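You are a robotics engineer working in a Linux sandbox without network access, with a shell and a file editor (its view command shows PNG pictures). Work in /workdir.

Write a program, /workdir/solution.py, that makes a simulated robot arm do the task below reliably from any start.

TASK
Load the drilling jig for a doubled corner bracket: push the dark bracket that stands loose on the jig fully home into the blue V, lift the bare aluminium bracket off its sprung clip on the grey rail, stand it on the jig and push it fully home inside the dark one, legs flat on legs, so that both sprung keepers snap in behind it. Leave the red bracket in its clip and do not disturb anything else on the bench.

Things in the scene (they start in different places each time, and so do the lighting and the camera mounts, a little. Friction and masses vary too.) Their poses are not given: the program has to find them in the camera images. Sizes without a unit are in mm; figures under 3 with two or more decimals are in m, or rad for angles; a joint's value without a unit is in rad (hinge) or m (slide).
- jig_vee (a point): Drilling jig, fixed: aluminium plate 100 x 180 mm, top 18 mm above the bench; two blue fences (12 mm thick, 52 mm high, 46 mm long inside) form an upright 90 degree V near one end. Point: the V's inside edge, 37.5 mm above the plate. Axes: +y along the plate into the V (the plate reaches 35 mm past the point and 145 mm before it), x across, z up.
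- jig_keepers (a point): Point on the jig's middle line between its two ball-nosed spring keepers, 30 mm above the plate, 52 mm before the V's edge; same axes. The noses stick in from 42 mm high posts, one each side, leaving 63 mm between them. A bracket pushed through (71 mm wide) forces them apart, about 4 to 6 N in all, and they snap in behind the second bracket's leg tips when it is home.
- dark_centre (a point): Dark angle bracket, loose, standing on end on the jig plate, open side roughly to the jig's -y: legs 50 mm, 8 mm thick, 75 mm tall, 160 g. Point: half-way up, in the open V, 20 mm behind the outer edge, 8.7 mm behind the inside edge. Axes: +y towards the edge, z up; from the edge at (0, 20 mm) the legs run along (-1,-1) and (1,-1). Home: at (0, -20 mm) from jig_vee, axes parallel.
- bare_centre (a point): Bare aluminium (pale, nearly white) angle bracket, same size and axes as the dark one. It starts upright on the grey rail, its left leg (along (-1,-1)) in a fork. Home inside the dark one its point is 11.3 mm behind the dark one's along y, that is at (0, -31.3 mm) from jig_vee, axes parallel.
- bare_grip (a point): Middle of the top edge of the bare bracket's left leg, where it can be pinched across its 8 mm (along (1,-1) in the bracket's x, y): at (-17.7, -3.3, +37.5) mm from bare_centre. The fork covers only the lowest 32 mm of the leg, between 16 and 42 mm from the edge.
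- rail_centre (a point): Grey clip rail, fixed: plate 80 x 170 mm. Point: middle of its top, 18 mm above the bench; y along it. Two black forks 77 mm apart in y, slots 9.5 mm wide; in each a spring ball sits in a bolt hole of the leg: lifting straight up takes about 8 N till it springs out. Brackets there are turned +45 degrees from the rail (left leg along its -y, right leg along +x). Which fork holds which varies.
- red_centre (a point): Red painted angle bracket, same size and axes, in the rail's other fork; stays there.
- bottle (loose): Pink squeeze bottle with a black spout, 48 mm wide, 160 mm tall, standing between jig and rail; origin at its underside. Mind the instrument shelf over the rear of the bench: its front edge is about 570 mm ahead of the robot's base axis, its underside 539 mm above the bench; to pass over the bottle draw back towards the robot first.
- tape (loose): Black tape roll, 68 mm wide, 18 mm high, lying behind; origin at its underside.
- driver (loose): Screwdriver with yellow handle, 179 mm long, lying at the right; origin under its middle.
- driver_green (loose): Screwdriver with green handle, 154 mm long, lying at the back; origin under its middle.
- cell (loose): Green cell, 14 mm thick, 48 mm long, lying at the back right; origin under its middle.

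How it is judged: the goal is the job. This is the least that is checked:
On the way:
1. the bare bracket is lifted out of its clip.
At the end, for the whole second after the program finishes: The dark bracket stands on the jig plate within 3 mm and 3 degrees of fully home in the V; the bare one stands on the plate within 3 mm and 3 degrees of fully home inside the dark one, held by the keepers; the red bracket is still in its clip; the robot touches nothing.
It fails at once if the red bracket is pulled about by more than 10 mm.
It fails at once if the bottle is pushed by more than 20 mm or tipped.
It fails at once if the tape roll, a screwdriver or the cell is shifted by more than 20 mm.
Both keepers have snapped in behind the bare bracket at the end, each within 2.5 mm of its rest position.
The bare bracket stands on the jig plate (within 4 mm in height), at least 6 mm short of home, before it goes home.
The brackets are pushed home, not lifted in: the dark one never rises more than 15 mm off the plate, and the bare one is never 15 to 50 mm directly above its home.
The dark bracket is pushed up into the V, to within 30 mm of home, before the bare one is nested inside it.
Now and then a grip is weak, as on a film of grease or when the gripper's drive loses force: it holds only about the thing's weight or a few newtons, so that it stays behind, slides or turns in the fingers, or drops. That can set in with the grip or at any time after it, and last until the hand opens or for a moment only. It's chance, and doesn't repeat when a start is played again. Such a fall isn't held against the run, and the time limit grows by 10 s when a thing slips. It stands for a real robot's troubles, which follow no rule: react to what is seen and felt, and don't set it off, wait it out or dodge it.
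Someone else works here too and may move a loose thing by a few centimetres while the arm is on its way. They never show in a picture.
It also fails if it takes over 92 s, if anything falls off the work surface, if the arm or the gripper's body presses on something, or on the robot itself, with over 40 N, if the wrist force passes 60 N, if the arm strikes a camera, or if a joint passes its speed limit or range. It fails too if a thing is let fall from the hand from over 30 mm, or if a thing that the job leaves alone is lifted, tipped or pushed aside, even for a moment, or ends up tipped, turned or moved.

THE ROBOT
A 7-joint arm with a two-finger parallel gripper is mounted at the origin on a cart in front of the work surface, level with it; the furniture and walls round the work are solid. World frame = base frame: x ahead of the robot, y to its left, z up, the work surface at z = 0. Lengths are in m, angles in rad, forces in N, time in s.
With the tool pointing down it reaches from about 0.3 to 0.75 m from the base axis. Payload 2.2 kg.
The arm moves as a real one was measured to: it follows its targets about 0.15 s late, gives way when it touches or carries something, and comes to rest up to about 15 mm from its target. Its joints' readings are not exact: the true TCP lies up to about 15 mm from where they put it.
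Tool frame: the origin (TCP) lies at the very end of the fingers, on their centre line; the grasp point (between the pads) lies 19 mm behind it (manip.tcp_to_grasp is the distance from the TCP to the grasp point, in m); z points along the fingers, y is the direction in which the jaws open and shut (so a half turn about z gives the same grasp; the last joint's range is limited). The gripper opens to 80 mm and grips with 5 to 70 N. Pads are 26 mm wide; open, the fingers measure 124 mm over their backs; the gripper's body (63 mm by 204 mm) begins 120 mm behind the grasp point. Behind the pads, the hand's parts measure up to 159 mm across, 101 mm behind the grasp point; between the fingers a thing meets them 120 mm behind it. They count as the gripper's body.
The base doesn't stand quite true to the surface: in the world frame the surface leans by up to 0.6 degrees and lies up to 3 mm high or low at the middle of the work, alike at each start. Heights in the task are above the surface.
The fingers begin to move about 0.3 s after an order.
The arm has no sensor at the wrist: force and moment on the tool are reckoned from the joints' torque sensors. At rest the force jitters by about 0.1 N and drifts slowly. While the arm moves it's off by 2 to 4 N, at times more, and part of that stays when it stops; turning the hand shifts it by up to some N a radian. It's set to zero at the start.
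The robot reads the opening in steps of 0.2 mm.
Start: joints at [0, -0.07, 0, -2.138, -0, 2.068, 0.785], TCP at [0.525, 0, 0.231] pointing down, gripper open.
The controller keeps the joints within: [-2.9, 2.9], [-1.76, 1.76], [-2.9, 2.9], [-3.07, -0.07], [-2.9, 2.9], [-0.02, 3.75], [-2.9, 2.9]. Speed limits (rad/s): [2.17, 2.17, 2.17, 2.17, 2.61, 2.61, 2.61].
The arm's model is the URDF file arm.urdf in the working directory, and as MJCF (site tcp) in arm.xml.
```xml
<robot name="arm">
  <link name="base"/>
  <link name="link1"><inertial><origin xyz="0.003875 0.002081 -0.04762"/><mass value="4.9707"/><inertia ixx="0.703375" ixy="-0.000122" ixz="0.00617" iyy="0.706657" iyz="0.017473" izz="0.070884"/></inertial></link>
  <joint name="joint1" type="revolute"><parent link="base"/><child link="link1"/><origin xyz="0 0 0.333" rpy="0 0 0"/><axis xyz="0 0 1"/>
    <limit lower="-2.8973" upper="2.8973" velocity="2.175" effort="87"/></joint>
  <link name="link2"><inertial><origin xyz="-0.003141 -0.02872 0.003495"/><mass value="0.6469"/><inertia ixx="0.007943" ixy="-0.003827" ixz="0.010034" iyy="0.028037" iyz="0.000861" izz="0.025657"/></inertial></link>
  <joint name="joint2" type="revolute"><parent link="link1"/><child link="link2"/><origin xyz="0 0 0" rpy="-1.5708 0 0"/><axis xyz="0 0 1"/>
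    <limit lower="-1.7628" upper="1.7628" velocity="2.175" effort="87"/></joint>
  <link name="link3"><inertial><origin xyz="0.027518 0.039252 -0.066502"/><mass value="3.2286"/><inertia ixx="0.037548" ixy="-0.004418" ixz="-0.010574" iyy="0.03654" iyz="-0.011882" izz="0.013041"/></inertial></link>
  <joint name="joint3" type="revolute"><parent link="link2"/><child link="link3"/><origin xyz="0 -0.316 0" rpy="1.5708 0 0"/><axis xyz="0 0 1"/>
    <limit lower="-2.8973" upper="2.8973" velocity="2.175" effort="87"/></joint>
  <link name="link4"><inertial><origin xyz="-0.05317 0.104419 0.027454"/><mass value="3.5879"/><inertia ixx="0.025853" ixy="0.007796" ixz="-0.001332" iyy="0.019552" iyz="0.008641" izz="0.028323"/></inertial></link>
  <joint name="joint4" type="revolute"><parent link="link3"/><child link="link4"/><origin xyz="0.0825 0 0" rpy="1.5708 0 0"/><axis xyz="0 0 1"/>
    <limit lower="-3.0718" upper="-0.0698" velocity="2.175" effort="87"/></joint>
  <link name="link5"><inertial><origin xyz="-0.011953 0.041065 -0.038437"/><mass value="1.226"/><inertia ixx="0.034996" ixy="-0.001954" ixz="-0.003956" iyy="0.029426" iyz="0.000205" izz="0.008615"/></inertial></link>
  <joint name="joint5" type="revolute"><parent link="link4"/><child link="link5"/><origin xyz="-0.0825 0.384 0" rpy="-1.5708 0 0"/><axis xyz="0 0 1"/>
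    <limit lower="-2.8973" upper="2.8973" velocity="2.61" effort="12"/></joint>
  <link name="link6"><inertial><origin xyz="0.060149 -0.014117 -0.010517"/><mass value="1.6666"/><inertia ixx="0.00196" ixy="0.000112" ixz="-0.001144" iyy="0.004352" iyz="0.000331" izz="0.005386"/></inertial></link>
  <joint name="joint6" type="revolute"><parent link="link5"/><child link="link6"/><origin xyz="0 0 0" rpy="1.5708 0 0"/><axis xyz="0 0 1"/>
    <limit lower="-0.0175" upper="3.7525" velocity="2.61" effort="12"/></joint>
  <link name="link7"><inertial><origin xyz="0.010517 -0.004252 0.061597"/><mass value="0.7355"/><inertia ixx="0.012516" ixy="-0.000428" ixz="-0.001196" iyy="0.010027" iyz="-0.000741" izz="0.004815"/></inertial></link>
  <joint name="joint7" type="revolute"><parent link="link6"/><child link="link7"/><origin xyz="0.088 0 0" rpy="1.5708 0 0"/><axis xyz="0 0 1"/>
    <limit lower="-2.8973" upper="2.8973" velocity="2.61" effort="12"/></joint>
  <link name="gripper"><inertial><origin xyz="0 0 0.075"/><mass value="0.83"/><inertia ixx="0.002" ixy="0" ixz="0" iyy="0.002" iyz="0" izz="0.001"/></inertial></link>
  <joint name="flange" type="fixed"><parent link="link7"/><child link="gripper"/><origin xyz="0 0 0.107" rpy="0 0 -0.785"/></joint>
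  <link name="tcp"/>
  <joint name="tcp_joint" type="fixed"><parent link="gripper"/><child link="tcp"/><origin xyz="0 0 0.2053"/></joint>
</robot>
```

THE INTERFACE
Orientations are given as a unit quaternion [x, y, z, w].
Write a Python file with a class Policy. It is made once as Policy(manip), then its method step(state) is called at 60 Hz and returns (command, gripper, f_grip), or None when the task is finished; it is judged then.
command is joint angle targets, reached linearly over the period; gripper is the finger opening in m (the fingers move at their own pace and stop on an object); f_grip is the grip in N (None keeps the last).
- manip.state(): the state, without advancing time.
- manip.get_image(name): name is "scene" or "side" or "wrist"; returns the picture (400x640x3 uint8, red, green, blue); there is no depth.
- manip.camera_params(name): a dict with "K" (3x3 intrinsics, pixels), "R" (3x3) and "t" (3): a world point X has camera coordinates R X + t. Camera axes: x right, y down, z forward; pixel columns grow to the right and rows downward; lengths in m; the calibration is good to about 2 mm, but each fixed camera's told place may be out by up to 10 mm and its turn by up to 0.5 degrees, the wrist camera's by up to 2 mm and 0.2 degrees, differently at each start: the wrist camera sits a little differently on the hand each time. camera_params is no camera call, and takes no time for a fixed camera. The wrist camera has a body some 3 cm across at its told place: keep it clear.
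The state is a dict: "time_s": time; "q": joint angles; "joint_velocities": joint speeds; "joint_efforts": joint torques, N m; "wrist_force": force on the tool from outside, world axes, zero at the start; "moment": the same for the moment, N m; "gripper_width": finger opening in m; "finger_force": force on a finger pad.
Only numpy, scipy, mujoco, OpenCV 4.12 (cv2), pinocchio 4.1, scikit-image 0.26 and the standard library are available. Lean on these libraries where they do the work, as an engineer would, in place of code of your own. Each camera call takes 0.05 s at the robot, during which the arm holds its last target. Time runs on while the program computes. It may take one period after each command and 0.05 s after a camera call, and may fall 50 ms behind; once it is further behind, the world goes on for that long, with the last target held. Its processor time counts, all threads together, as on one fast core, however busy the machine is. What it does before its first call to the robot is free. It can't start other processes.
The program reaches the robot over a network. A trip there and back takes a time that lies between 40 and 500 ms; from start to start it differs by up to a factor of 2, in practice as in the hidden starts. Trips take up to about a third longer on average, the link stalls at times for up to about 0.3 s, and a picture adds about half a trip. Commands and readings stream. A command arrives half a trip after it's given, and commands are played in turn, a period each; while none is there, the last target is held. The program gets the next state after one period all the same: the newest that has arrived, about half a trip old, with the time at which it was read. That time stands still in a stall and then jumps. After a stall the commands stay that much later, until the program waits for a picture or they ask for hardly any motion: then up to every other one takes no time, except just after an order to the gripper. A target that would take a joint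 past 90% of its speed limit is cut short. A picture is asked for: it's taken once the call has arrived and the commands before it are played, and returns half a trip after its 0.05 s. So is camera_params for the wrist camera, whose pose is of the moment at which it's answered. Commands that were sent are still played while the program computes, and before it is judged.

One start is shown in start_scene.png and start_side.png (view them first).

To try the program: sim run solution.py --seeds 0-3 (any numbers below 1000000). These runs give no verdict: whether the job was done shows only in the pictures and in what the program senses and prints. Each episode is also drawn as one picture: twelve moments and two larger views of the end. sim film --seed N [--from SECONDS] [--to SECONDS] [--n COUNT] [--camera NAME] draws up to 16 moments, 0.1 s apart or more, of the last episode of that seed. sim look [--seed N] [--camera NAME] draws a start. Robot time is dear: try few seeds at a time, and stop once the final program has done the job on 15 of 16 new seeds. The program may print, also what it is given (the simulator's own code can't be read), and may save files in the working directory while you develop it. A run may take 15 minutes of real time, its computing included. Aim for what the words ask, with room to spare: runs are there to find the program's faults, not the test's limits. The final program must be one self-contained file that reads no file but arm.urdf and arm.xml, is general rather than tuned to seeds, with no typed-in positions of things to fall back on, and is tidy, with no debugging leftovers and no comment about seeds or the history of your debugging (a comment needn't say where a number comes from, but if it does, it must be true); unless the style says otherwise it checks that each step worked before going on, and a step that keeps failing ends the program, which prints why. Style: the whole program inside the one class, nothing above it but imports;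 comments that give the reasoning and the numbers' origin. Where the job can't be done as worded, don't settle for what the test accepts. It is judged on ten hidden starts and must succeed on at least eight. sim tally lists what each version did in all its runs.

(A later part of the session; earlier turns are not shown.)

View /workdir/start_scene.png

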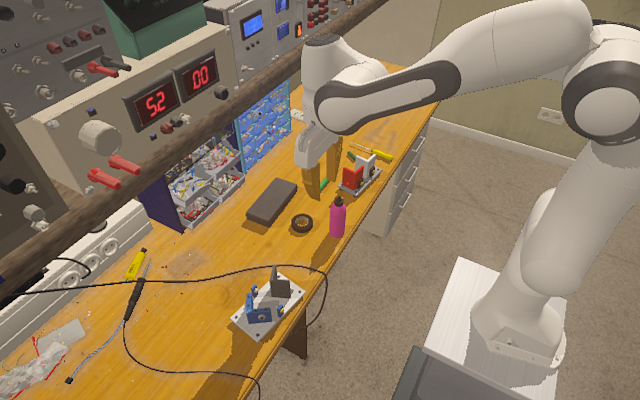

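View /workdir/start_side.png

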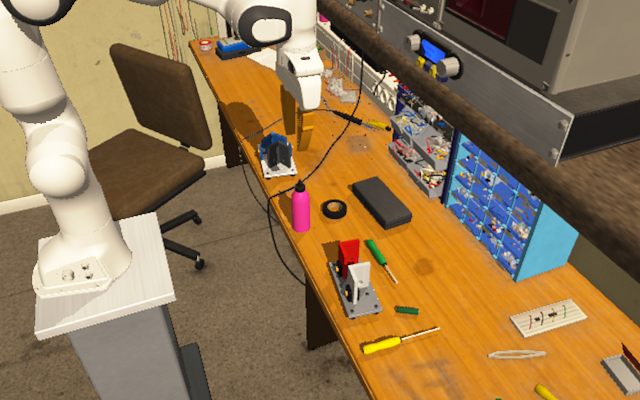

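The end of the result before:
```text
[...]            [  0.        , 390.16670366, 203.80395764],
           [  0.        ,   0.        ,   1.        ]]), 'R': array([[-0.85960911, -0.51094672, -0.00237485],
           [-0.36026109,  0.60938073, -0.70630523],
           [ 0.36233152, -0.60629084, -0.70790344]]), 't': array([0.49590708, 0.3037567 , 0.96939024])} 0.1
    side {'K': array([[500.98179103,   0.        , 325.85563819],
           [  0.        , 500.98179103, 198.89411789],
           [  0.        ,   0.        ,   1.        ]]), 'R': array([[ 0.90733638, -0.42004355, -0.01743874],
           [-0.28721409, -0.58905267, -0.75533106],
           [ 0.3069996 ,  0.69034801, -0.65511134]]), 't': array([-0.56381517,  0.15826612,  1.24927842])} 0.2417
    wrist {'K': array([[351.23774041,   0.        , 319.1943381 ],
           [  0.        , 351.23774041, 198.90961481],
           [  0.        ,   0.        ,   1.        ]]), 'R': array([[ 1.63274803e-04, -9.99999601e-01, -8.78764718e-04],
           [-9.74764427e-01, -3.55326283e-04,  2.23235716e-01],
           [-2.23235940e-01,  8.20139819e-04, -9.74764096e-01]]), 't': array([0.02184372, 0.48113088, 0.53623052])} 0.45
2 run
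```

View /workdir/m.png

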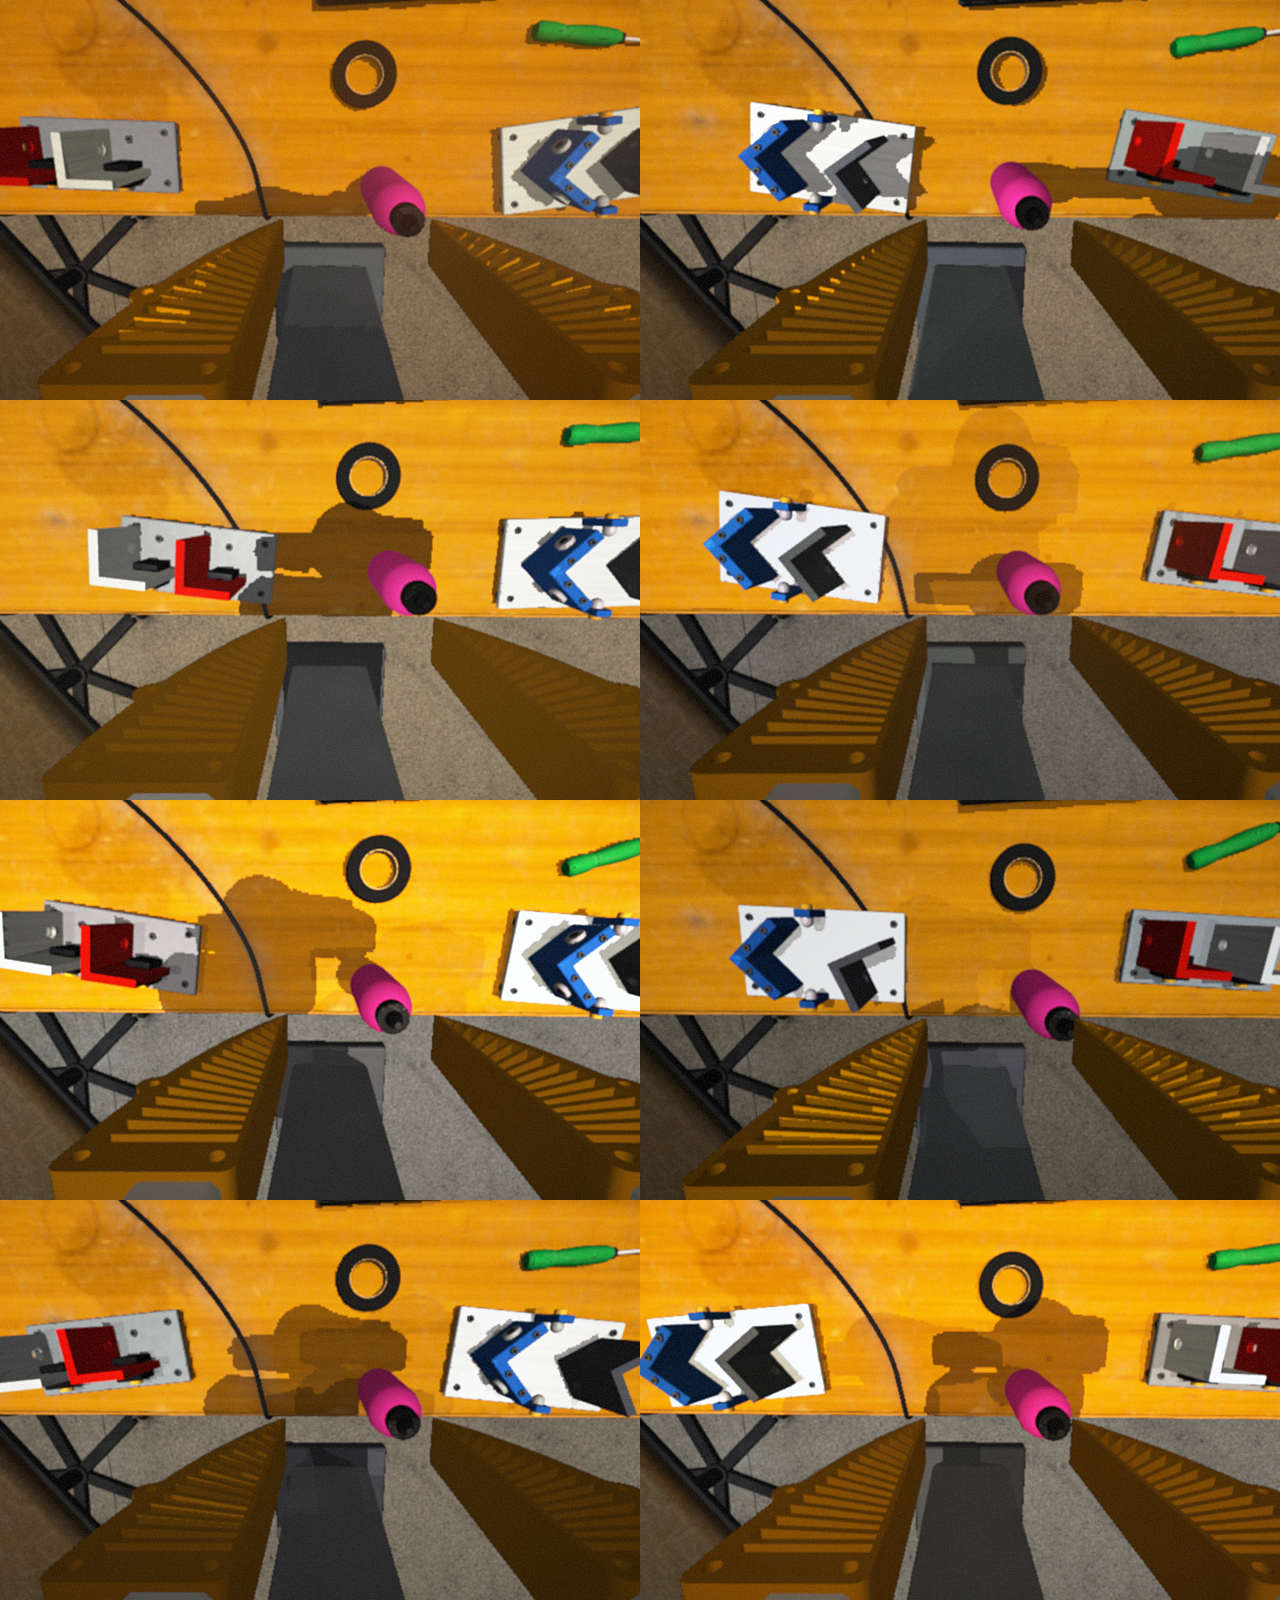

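```bash
cd /workdir; cat > base.py <<'E'
import numpy as np, cv2, mujoco, pickle, os
from scipy.spatial.transform import Rotation as Rot
M=mujoco.MjModel.from_xml_path('/workdir/arm.xml'); D=mujoco.MjData(M)
Q0=np.array([0,-0.07,0,-2.138,0,2.068,0.785])
def fk(q):
    D.qpos[:]=q; mujoco.mj_kinematics(M,D); T=np.eye(4); T[:3,:3]=D.site_xmat[0].reshape(3,3); T[:3,3]=D.site_xpos[0]; return T
def jac(q):
    fk(q); mujoco.mj_comPos(M,D); J=np.zeros((6,7)); mujoco.mj_jacSite(M,D,J[:3],J[3:],0); return J
def ik(T,q,n=30):
    q=q.copy()
    for i in range(n):
        C=fk(q); J=jac(q); e=np.r_[T[:3,3]-C[:3,3],Rot.from_matrix(T[:3,:3]@C[:3,:3].T).as_rotvec()]
        Ji=J.T@np.linalg.inv(J@J.T+1e-5*np.eye(6)); z=np.zeros(7); z[2]=-0.1*q[2]
        q+=Ji@e+(z-Ji@J@z)
        if np.abs(e).max()<1e-5: break
    return q
def hand(p,yaw,tilt=0):
    T=np.eye(4); T[:3,:3]=Rot.from_euler('ZYX',[yaw,-tilt,np.pi]).as_matrix(); T[:3,3]=p; return T
def masks(im):
    h,s,v=cv2.split(cv2.cvtColor(im,cv2.COLOR_RGB2HSV))
    return dict(blue=(h>98)&(h<120)&(s>120)&(v>35),red=((h<5)|(h>174))&(s>150)&(v>35),pink=(h>152)&(h<172)&(s>130)&(v>50))
def locate(views,name,z):
    g=np.mgrid[0.25:0.6:0.004,-0.6:0.6:0.004].reshape(2,-1).T; P=np.c_[g,np.full(len(g),z)]; sc=np.zeros(len(g))
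    for im,c in views:
        m=masks(im)[name].astype('f4'); X=P@c['R'].T+c['t']; u=X@c['K'].T; u=(u[:,:2]/u[:,2:]).astype('f4')
        k=int(c['K'][0,0]*0.05/np.median(X[:,2]))|1
        m=cv2.blur(m,(k,k)); sc+=np.sqrt(np.maximum(cv2.remap(m,u[None,:,0],u[None,:,1],1)[0],0))
    return P[sc.argmax()],sc.max()
E
cat > probe1.py <<'E'
import sys; sys.path.insert(0,'/workdir')
from base import *
class Policy:
    def __init__(s,m):
        s.m=m; s.log=[]; s.pics=[]; s.q=Q0.copy(); s.w=0.08; s.g=s.run()
    def pic(s,n='wrist'):
        im=s.m.get_image(n); c=s.m.camera_params(n); st=s.m.state(); s.pics.append((n,im,c,st)); return im,c
    def go(s,T,d,wait=1.0):
        A=fk(s.q); r=Rot.from_matrix(T[:3,:3]@A[:3,:3].T).as_rotvec(); n=int(d*60)
        for i in range(1,n+1):
            u=i/n; u=u**3*(10-15*u+6*u*u); X=np.eye(4); X[:3,3]=A[:3,3]+u*(T[:3,3]-A[:3,3]); X[:3,:3]=Rot.from_rotvec(u*r).as_matrix()@A[:3,:3]
            s.q=ik(X,s.q,3); yield
        for i in range(int(wait*60)): yield
        print('%.1f'%s.st['time_s'],np.round((fk(s.st['q'])[:3,3]-T[:3,3])*1e3,1),np.round(s.st['q']-s.q,4),s.st['wrist_force'].round(1))
    def run(s):
        v=[s.pic(n) for n in ('scene','side','wrist')]
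        J,a=locate(v,'blue',0.05); R,b=locate(v,'red',0.06); B,c=locate(v,'pink',0.08); print(J,a,R,b,B,c)
        h=np.pi/2
        yield from s.go(hand([0.45,0,0.25],h),1.5); s.pic()
        yield from s.go(hand([J[0],J[1]-0.11,0.22],h),1.5); s.pic()
        s.w=0
        yield from s.go(hand([J[0],J[1]-0.11,0.13],h),1.0); s.pic(); s.pic('side'); s.pic('scene')
        yield from s.go(hand([J[0],J[1]-0.11,0.13],h,0.3),1.0); s.pic()
        yield from s.go(hand([J[0]+0.01,J[1]-0.11,0.13],h,0.3),2.0,0.6)
        yield from s.go(hand([J[0],J[1]-0.11,0.13],h,0.3),2.0,0.6)
        yield from s.go(hand([J[0],J[1]-0.11,0.23],h),1.0,0); s.w=0.04
        yield from s.go(hand([R[0],R[1]-0.03,0.23],h),2.0); s.pic()
        yield from s.go(hand([R[0],R[1]-0.03,0.13],h),1.0); s.pic(); s.pic('side'); s.pic('scene')
        pickle.dump((s.log,s.pics),open('/workdir/d/p1_%d.pkl'%len(os.listdir('/workdir/d')),'wb'))
    def step(s,st):
        s.st=st
        try: next(s.g)
        except StopIteration: return None
        s.log.append((st,s.q.copy(),s.w))
        return s.q,s.w,40
E
python -c "
from base import *
for i in (0,1):
    d=pickle.load(open(f'd/p0_{i}.pkl','rb')); v=[d[n] for n in ('scene','side','wrist')]
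    print([locate(v,*a) for a in (('blue',.05),('red',.06),('pink',.08))])
print(hand([0,0,0],0,.3),fk(Q0))
"
```

```text
[(array([ 0.534, -0.228,  0.05 ]), np.float64(2.108358383178711)), (array([0.546, 0.34 , 0.06 ]), np.float64(2.630016565322876)), (array([ 0.506, -0.044,  0.08 ]), np.float64(2.5286762714385986))]
[(array([0.542, 0.208, 0.05 ]), np.float64(2.069662183523178)), (array([ 0.538, -0.22 ,  0.06 ]), np.float64(2.2892932295799255)), (array([ 0.494, -0.04 ,  0.08 ]), np.float64(2.5693814158439636))]
[[ 9.55336489e-01 -3.61907875e-17  2.95520207e-01  0.00000000e+00]
 [ 0.00000000e+00 -1.00000000e+00 -1.22464680e-16  0.00000000e+00]
 [ 2.95520207e-01  1.16994977e-16 -9.55336489e-01  0.00000000e+00]
 [ 0.00000000e+00  0.00000000e+00  0.00000000e+00  1.00000000e+00]] [[ 1.00000000e+00  5.13828848e-07 -3.77025846e-12  5.25051202e-01]
 [ 5.13828848e-07 -1.00000000e+00  7.32841885e-06  4.11103967e-06]
 [-4.70544306e-15 -7.32841885e-06 -1.00000000e+00  2.31050932e-01]
 [ 0.00000000e+00  0.00000000e+00  0.00000000e+00  1.00000000e+00]]
```

```bash
cd /workdir; python - <<'E'
s=open('probe1.py').read()
a=s.index("        yield from s.go(hand([0.45"); b=s.index("        pickle.dump")
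s=s[:a]+'''        yield from s.go(hand([0.48,0,0.23],h),1.5,0.2)
        yj=J[1]-0.10
        yield from s.go(hand([0.48,yj,0.23],h,0.25),1.5); s.pic()
        yield from s.go(hand([0.48,yj,0.125],h,0.25),1.0,0) if abs(yj-B[1])>0.13 else iter(())
        yield from s.go(hand([J[0],yj,0.125],h,0.25),1.0) if abs(yj-B[1])>0.13 else iter(())
        s.pic(); s.w=0
        yield from s.go(fk(s.q),0.1,1.5); s.pic(); s.pic('side'); s.pic('scene')
        T=fk(s.q)
        for d in ([0.01,0,0],[0,0,0],[0,0.01,0],[0,0,0],[0,0,-0.01],[0,0,0]):
            X=T.copy(); X[:3,3]+=d
            yield from s.go(X,1.0,0.6)
        X=T.copy(); X[0,3]=0.48
        yield from s.go(X,0.8,0); s.w=0.04
        yield from s.go(hand([0.48,yj,0.23],h),1.0,0)
        yr=R[1]-0.03
        yield from s.go(hand([0.48,yr,0.23],h),2.0); s.pic()
        yield from s.go(hand([0.48,yr,0.125],h),1.0,0)
        yield from s.go(hand([R[0]-0.01,yr,0.125],h),1.0); s.pic(); s.pic('side'); s.pic('scene')
'''+s[b:]
s=s.replace("'/workdir/d/p1_%d.pkl'%len(os.listdir('/workdir/d'))","'/workdir/d/p1_%d.pkl'%(J[1]>0)")
open('probe1.py','w').write(s)
E
sim run probe1.py --seeds 0-1
```

```text
seed 0: ran (30.13 s)
  peaks (forces smoothed over 0.04 s; joint_speed as a share of its limit): {'wrist_N': 1.85, 'joint_speed': 0.72}
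  printed:
    [0.542 0.208 0.05 ] 2.069662183523178 [ 0.538 -0.22   0.06 ] 2.2892932295799255 [ 0.494 -0.04   0.08 ] 2.5693814158439636
    2.2 [ 1.  -0.1 -2.8] [-0.0055  0.0215  0.0049  0.0195  0.0013 -0.0166  0.032 ] [-9.3 -5.  -1.3]
    4.7 [-3.8 -4.6 -1.1] [-0.0075  0.0079  0.0052  0.0133 -0.0222 -0.0278  0.0198] [-10.2  -6.6  -0.2]
    6.0 [-7.4 -4.7  6.1] [-0.0121 -0.0133  0.0052  0.0109 -0.0351 -0.0507  0.0334] [-9.5 -6.3  0.3]
    8.0 [ 0.1 -0.5 -1.6] [ 0.0053 -0.008   0.0006 -0.0181 -0.0078  0.0275  0.0142] [-10.5  -5.3  -0.1]
    9.8 [ 0.1 -0.6 -1.5] [ 0.0054 -0.008   0.0004 -0.0181 -0.0078  0.0275  0.0142] [-10.5  -5.3  -0. ]
    12.0 [ 0.2 -0.1 -0.7] [ 0.0068 -0.0122 -0.0002 -0.023  -0.0046  0.0328  0.0119] [-11.1  -5.7  -0.9]
    13.6 [ 5.4 -0.1 -3.9] [ 0.0045  0.0141 -0.0004  0.0066 -0.0077  0.0182  0.0141] [-9.  -5.8  0.3]
    15.2 [ 4.  -3.2 -3.9] [-0.0039  0.0117  0.0019  0.0044 -0.0085  0.0134 -0.0033] [-9.6 -7.2 -0.1]
    16.8 [ 5.3  0.2 -3.9] [ 0.0074  0.0141 -0.0025  0.0065 -0.0079  0.0183  0.0142] [-10.2  -4.9   0. ]
    18.4 [-1.5 -0.4  0.4] [ 0.0067 -0.0027 -0.0034 -0.0003 -0.0154 -0.004   0.0226] [-10.2  -6.   -0.5]
    20.0 [ 2.5 -0.  -5.8] [ 0.008   0.0129 -0.0031  0.0006 -0.0078  0.0182  0.0132] [-10.5  -5.6  -1.2]
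    20.8 [14.9 -3.1 -6.5] [-0.0068  0.068  -0.0012  0.0732 -0.025  -0.0306  0.0203] [-9.5 -5.2  0.8]
    21.8 [ 4.4  7.8 -9.8] [-0.0299  0.0016  0.0164 -0.033   0.0649  0.0646 -0.0626] [-9.1 -4.6  0.4]
    24.8 [ 1.5  0.8 -1.7] [ 0.0225 -0.012  -0.0199 -0.0237 -0.0004  0.0314  0.0167] [-9.5 -5.7 -1.3]
    26.0 [-5.6  3.8  5.8] [ 0.0225 -0.0079 -0.0203  0.0133 -0.0005 -0.0483  0.0165] [-9.4 -5.3  0.9]
    28.0 [-1.3 -0.8 -0.4] [-0.0048 -0.012   0.0025 -0.022  -0.0002  0.0245 -0.016 ] [-9.7 -5.5 -0.9]
seed 1: ran (29.58 s)
  peaks (forces smoothed over 0.04 s; joint_speed as a share of its limit): {'wrist_N': 1.88, 'joint_speed': 0.72}
  printed:
    [ 0.534 -0.228  0.05 ] 2.108358383178711 [0.546 0.34  0.06 ] 2.630016565322876 [ 0.506 -0.044  0.08 ] 2.5286762714385986
    2.1 [ 1.1 -0.2 -2.8] [-0.0054  0.0221  0.0048  0.02    0.0012 -0.0166  0.0359] [ 2.1  7.6 -0.2]
    4.7 [-1.2 -3.1 -2.8] [ 0.022  -0.0142 -0.0179 -0.0266 -0.0156  0.0329  0.016 ] [ 0.7  7.5 -0.4]
    5.9 [-7.1  1.2  3.9] [ 0.0173 -0.001  -0.0163  0.0141 -0.0219 -0.0389  0.0231] [1.2 5.9 0.3]
    7.8 [-1.9 -2.6 -1.6] [-0.003  -0.0157  0.0056 -0.0295 -0.0146  0.0335 -0.0124] [1.5 7.  1. ]
    9.7 [-1.9 -2.6 -1.6] [-0.0033 -0.0157  0.0059 -0.0295 -0.0148  0.0335 -0.0122] [1.5 7.  1.2]
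    11.8 [-2.7 -2.9 -1.3] [-0.0052 -0.0179  0.0068 -0.0322 -0.0151  0.0339 -0.013 ] [1.8 6.6 0.6]
    13.4 [ 3.1 -3.8 -3.3] [ 0.0028  0.007   0.0023  0.0028 -0.0151  0.0177 -0.0019] [1.9 7.2 1.9]
    15.0 [ 2.2 -6.4 -5.2] [-0.0015  0.0199  0.0016  0.0188 -0.0157  0.0047 -0.0108] [1.2 6.9 0.8]
    16.6 [ 0.1 -1.5 -4.4] [ 0.0052  0.0017 -0.0007 -0.0082 -0.0127  0.0178 -0.0018] [0.1 7.2 0.6]
    18.2 [-2.5  0.5  0.5] [ 0.005  -0.0047 -0.0012 -0.0044 -0.0145 -0.002   0.0022] [0.9 6.9 1.3]
    19.8 [ 1.2 -2.2 -5.5] [ 0.0055  0.007  -0.0011 -0.0029 -0.0125  0.0178 -0.0019] [0.8 6.  0.5]
    20.6 [ 9.1 -4.4 -4.1] [ 0.0132  0.0517 -0.0073  0.0702 -0.0105 -0.0375  0.0259] [2.5 5.6 1. ]
    21.6 [ 5.4  4.7 -4.3] [-0.0101  0.0313  0.0016  0.0347  0.048  -0.0298 -0.0407] [2.6 8.1 1.2]
    24.6 [-0.3  3.  -2. ] [-0.0202 -0.0101  0.0167 -0.0227  0.0197  0.031  -0.022 ] [ 1.5  7.8 -0.3]
    25.8 [-6.7 -1.6  3.3] [-0.02   -0.0031  0.0168  0.0116  0.0192 -0.0414 -0.0217] [ 2.3  8.4 -0. ]
    27.8 [-1.2  2.6 -0.7] [ 0.0075 -0.012  -0.0072 -0.0248  0.0161  0.0313  0.0092] [ 1.   7.2 -0.2]
seed 0 drawn, picture: /workdir/pics/film_4_0.png
seed 1 drawn, picture: /workdir/pics/film_4_1.png
2 run
```

```bash
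cd /workdir; python -c "
from base import *
for k in (0,1):
    log,pics=pickle.load(open(f'd/p1_{k}.pkl','rb'))
    ims=[p[1][...,::-1] for p in pics[3:]]
    print(len(ims))
    ims=ims[:9]+[ims[0]*0]*(9-len(ims))
    cv2.imwrite(f'm{k}.png',np.vstack([np.hstack(ims[i:i+3]) for i in (0,3,6)]))
"
```

View /workdir/m0.png

View /workdir/m1.png

View /workdir/pics/film_4_0.png

```text
9
9
```

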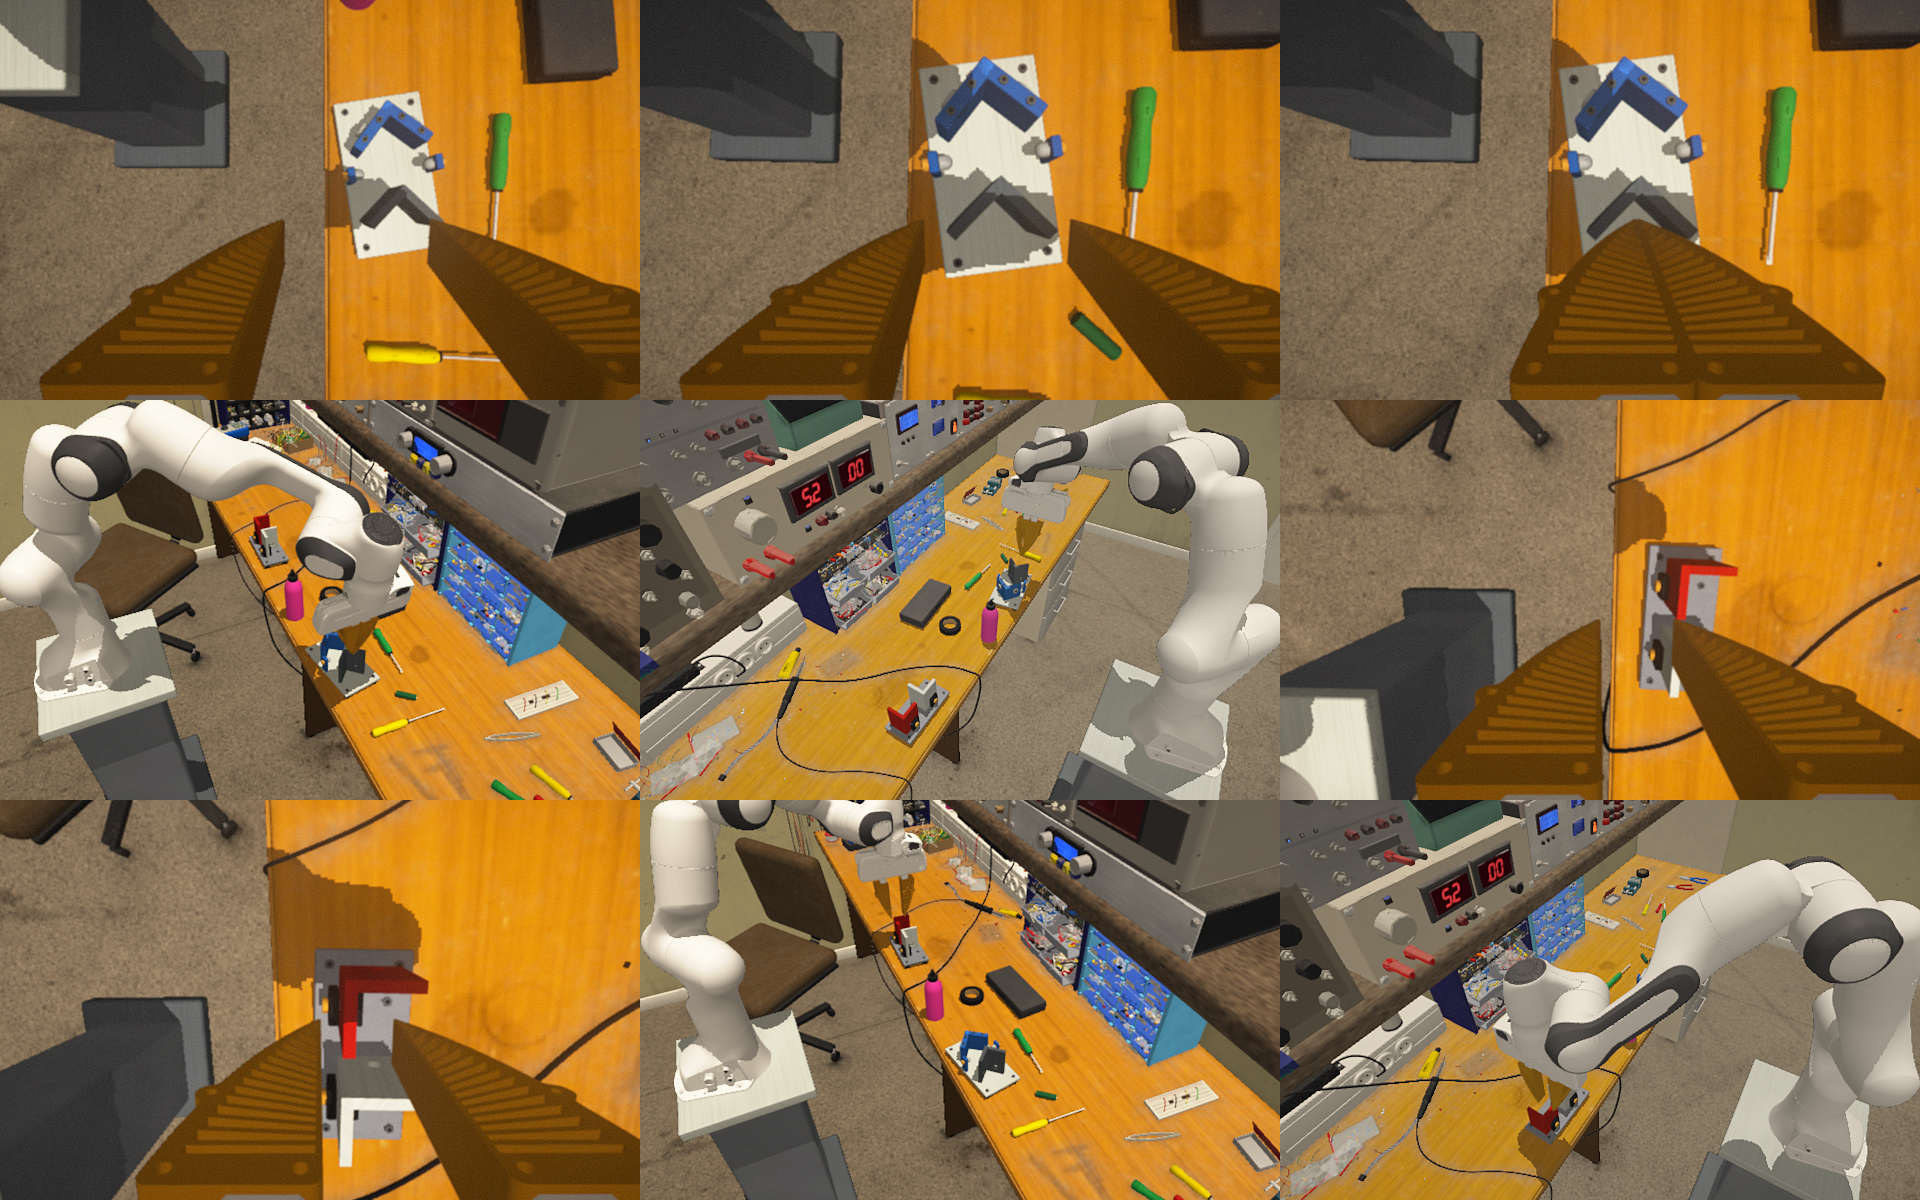

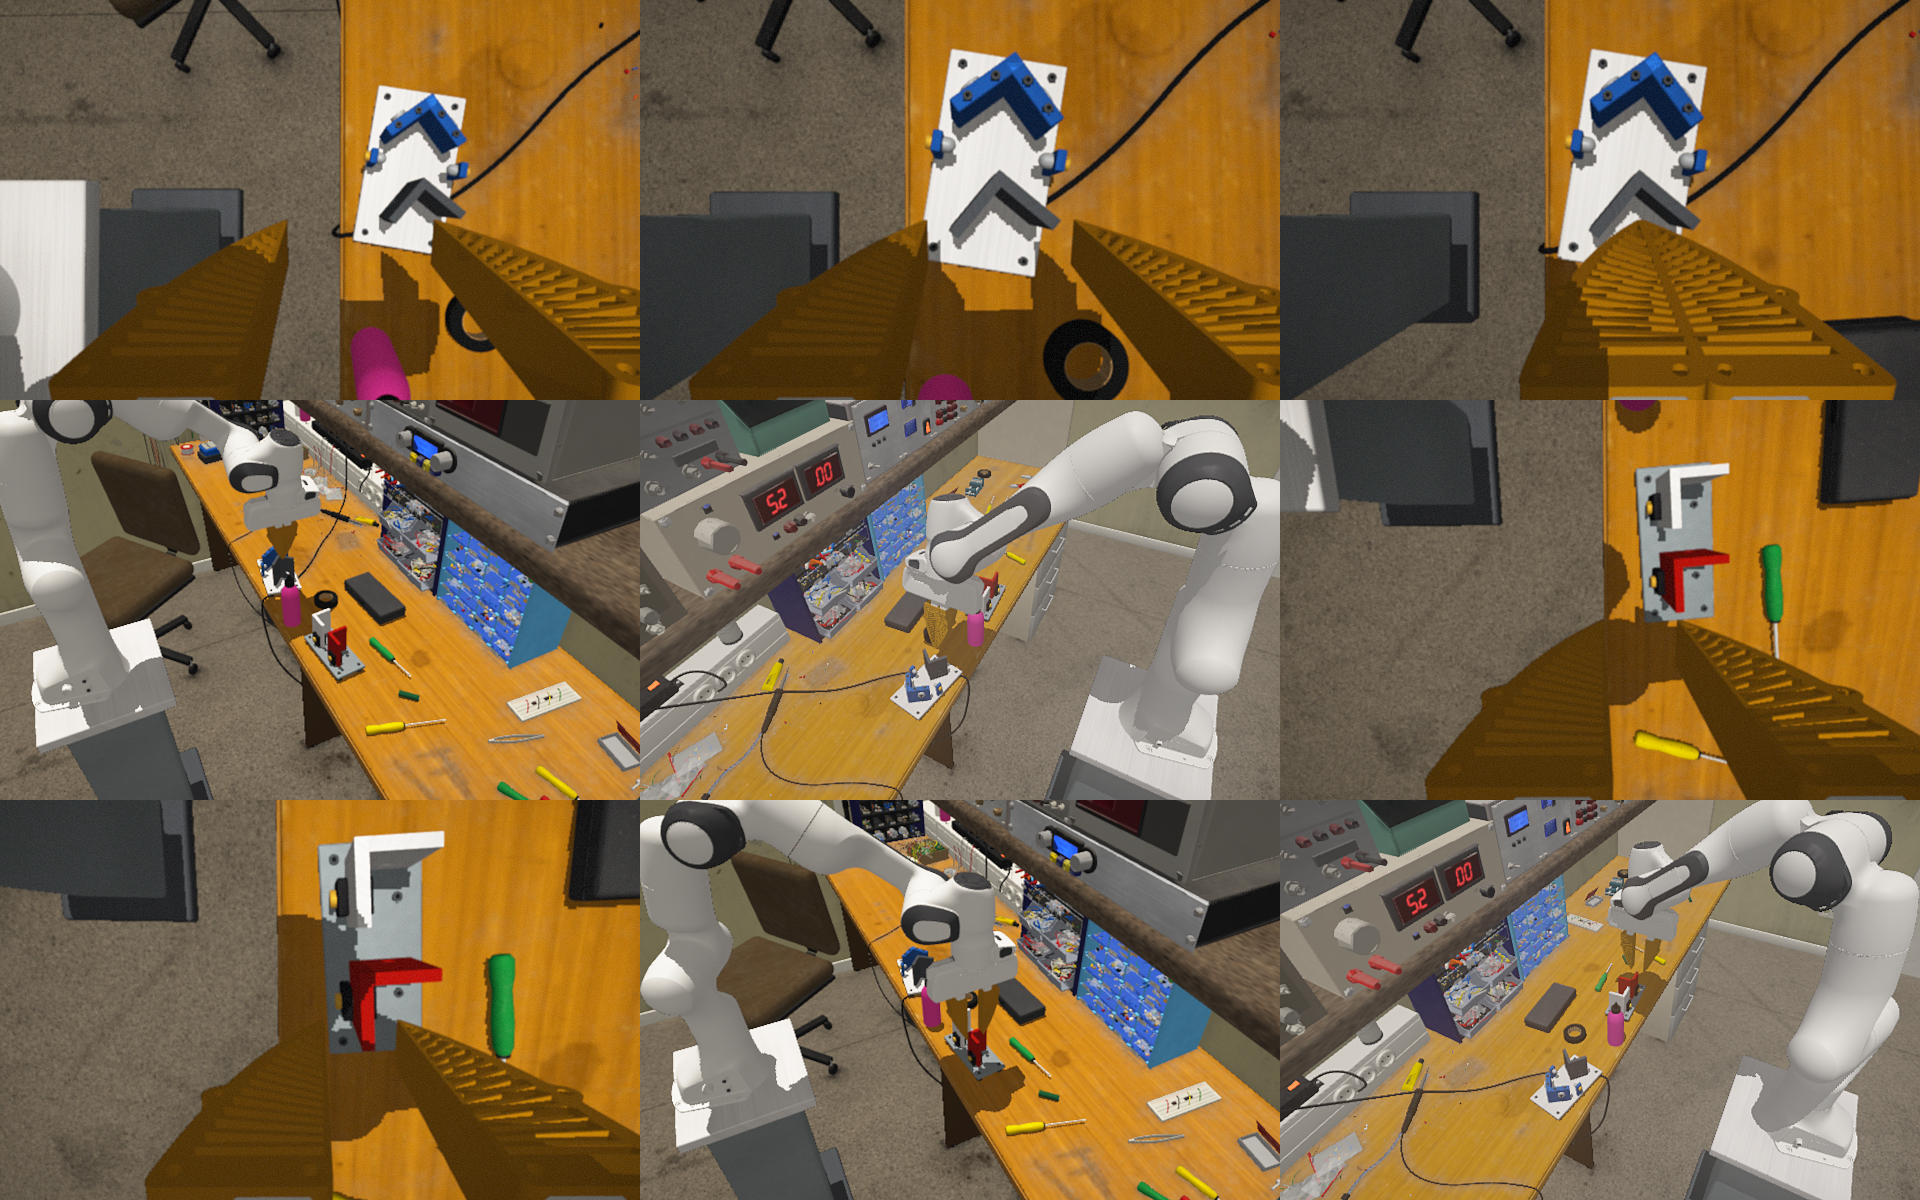

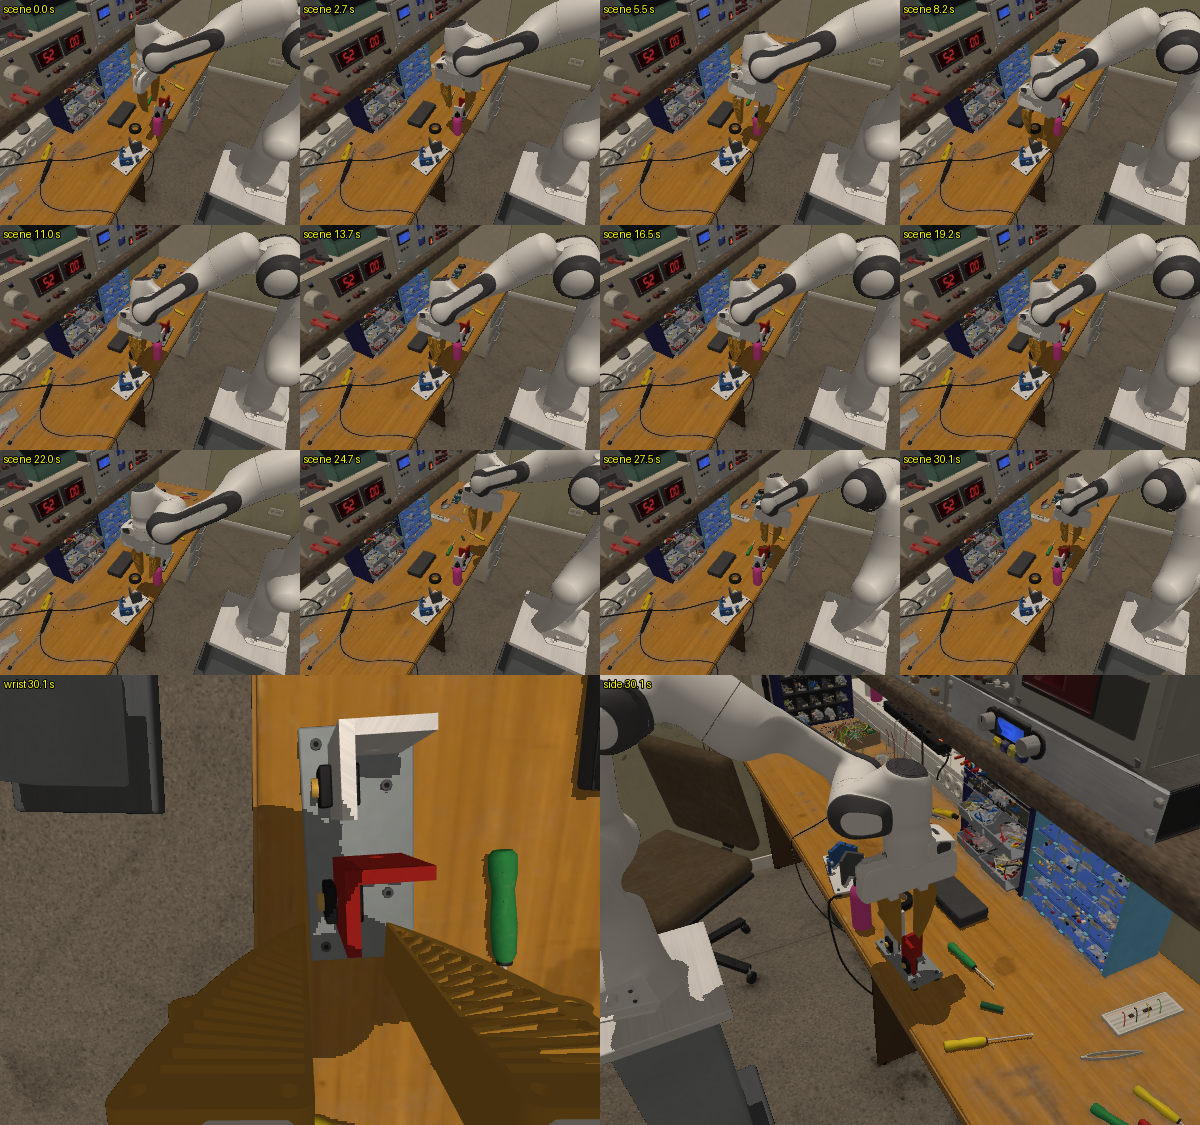

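```bash
cd /workdir; python -c "import matplotlib; print(matplotlib.__version__)"; cat > plot.py <<'E'
import numpy as np, cv2
def plot(rows,fn,W=1500,H=170):
    out=[]
    cols=[(0,0,220),(0,150,0),(220,0,0),(0,0,0),(200,0,200),(0,160,200),(150,150,0)]
    for name,t,Y in rows:
        Y=np.array(Y,float).reshape(len(t),-1); im=np.full((H,W,3),255,'u1'); lo,hi=np.nanmin(Y),np.nanmax(Y)+1e-9
        fx=lambda x:(50+(x-t[0])/(t[-1]-t[0])*(W-60)); fy=lambda y:(H-10-(y-lo)/(hi-lo)*(H-20))
        for s in np.arange(np.ceil(t[0]),t[-1]):
            cv2.line(im,(int(fx(s)),0),(int(fx(s)),H),(230,230,230)); cv2.putText(im,'%d'%s,(int(fx(s)),H-1),0,0.3,(0,0,0))
        if lo<0<hi: cv2.line(im,(0,int(fy(0))),(W,int(fy(0))),(170,170,170))
        for k in range(Y.shape[1]): cv2.polylines(im,[np.c_[fx(np.array(t)),fy(Y[:,k])].astype('i4')],False,cols[k%7],1,cv2.LINE_AA)
        for y in np.linspace(lo,hi,5): cv2.putText(im,'%.3g'%y,(0,int(fy(y))+4),0,0.38,(0,0,0))
        cv2.putText(im,name,(60,14),0,0.5,(0,0,0)); im[-1]=0; out.append(im)
    cv2.imwrite(fn,np.vstack(out))
E
cat > ident.py <<'E'
from base import *; from plot import plot
log,pics=pickle.load(open('d/p1_0.pkl','rb'))
t=np.array([l[0]['time_s'] for l in log]); q=np.array([l[0]['q'] for l in log]); v=np.array([l[0]['joint_velocities'] for l in log]); c=np.array([l[1] for l in log]); ef=np.array([l[0]['joint_efforts'] for l in log])
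print(np.diff(t)[:40].round(3), (np.diff(t)==0).mean())
Kq=np.diag([40,30,50,25,35,25,10]); Kx=np.diag([750,750,750,15,15,15])
d=6
cd=np.vstack([c[:1]]*d+[c[:-d]])
tau=np.array([(Kq+jac(a).T@Kx@jac(a))@(b-a)-(np.diag([4,6,5,5,3,2,1])+jac(a).T@np.diag([37,37,37,2,2,2])@jac(a))@w for a,b,w in zip(q,cd,v)])
plot([(f'j{j+1}',t,np.c_[tau[:,j],np.clip(v[:,j]*20,-1,1),(cd-q)[:,j]*20].clip(-3,3)) for j in range(7)]+[('F',t,[l[0]['wrist_force'] for l in log])],'m.png')
E
python ident.py
```

View /workdir/m.png

```text
[0.467 0.017 0.017 0.017 0.017 0.017 0.008 0.025 0.017 0.017 0.017 0.017
 0.017 0.017 0.017 0.017 0.017 0.017 0.017 0.017 0.017 0.017 0.017 0.017
 0.017 0.017 0.017 0.017 0.017 0.017 0.017 0.017 0.017 0.017 0.008 0.017
 0.025 0.017 0.017 0.008] 0.009548058561425843
Traceback (most recent call last):
  File "<string>", line 1, in <module>
    import matplotlib; print(matplotlib.__version__)
    ^^^^^^^^^^^^^^^^^
ModuleNotFoundError: No module named 'matplotlib'
```

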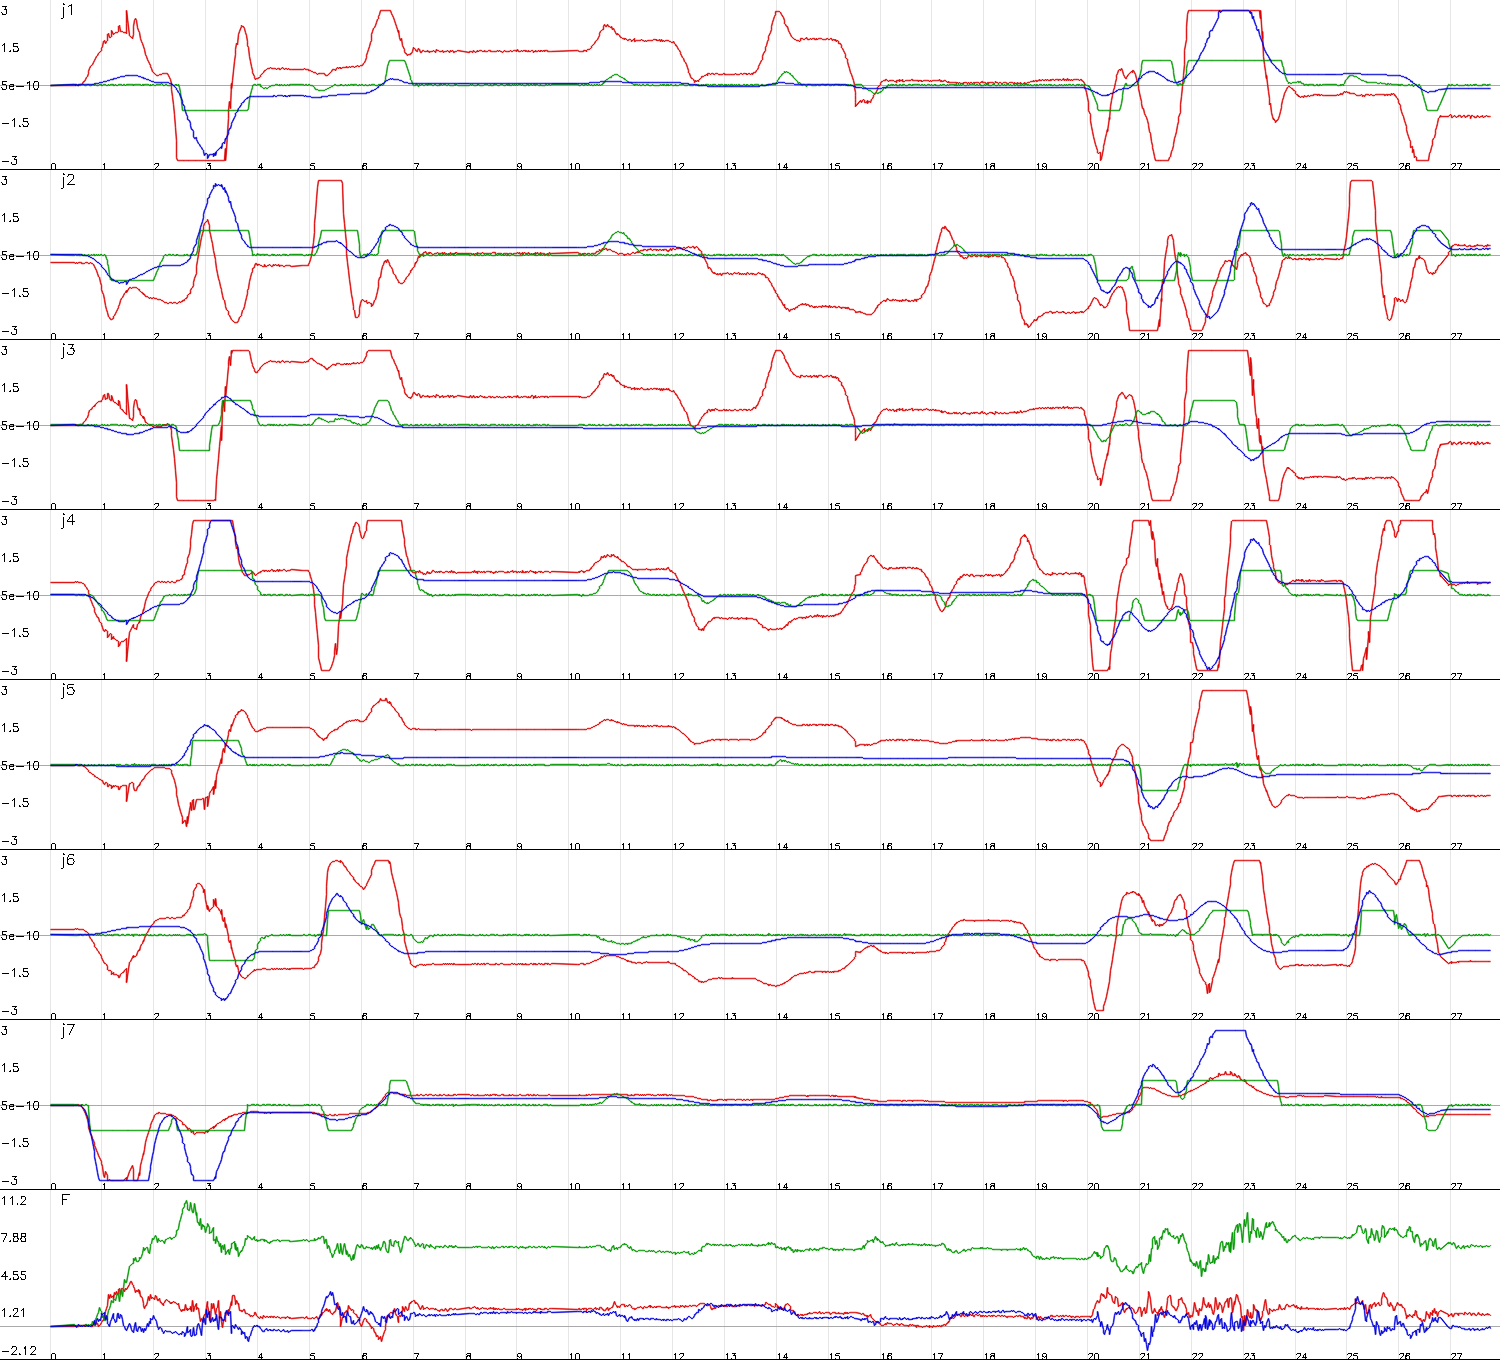

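```bash
cd /workdir; cat > ident2.py <<'E'
from base import *
from scipy.optimize import least_squares
from scipy.signal import savgol_filter
data=[]
for k in (0,1):
    log,pics=pickle.load(open(f'd/p1_{k}.pkl','rb'))
    t=np.array([l[0]['time_s'] for l in log]); q=np.array([l[0]['q'] for l in log]); v=np.array([l[0]['joint_velocities'] for l in log]); c=np.array([l[1] for l in log])
    tu,iu=np.unique(t,return_index=True); T=np.arange(t[1],t[-1],1/60)
    f=lambda Y,tt=tu,i=iu,T=T:np.array([np.interp(T,tt,Y[i,j]) for j in range(7)]).T
    q_,v_=f(q),f(v); a_=savgol_filter(v_,9,2,deriv=1,delta=1/60,axis=0)
    ID=[];Js=[]
    for a,b,d in zip(q_,v_,a_):
        Js.append(jac(a)); D.qvel[:]=b; D.qacc[:]=d; mujoco.mj_inverse(M,D); x=D.qfrc_inverse.copy(); D.qvel[:]=0; D.qacc[:]=0; mujoco.mj_inverse(M,D); ID.append(x-D.qfrc_inverse)
    data.append((T,tu,c[iu],q_,v_,np.array(ID),np.array(Js)))
def res(p,fix):
    out=[]
    for k,(T,tu,c,q,v,ID,J) in enumerate(data):
        e=np.array([np.interp(T-p[k],tu,c[:,j]) for j in range(7)]).T-q
        Kq,Kd,fr,b=p[2:9],p[9:16],p[16:23],p[23:30]; Kx=np.repeat(p[30:32],3); Kxd=np.repeat(p[32:34],3)
        if fix: Kq=np.array([40,30,50,25,35,25,10.])
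        w=Kx*np.einsum('nij,nj->ni',J,e)-Kxd*np.einsum('nij,nj->ni',J,v)
        r=Kq*e-Kd*v+np.einsum('nij,ni->nj',J,w)-fr*np.sign(v)+b-ID
        out.append(r[np.abs(v)>0.012])
    return np.concatenate(out)
p0=np.r_[0.1,0.1,40,30,50,25,35,25,10,4,6,5,5,3,2,1,np.ones(7),np.zeros(7),750,15,37,2]
np.set_printoptions(precision=3,suppress=True)
for fix in (1,0):
    r=least_squares(res,p0,args=(fix,),loss='soft_l1',f_scale=0.1,x_scale=np.abs(p0)+.3); p=r.x
    print(np.median(np.abs(r.fun)),p[:2],p[2:9],p[9:16],p[16:23],p[23:30],p[30:],sep='\n')
E
python ident2.py
```

```text
0.27197609490083396
[0.021 0.117]
[ 42.723  50.751  64.772 -11.942  53.791  10.115   2.329]
[11.846  5.373  2.56   6.633  6.206  3.532  2.085]
[0.533 0.513 0.388 0.546 0.654 0.542 0.024]
[ 0.323  0.077 -0.008 -0.137  0.019  0.08   0.044]
[45.514 -8.943  0.862 -1.917]
0.10683797910047585
[-0.117 -0.017]
[11.    19.163 20.269 -2.232  3.804  1.027  0.7  ]
[ 5.041  4.19   0.275 -0.284  0.754  0.224  0.247]
[ 0.206  0.534  0.11  -0.05   0.216  0.091  0.007]
[ 0.113  0.114 -0.016 -0.067  0.039 -0.05   0.007]
[44.399 -0.353 10.546 -0.152]
```

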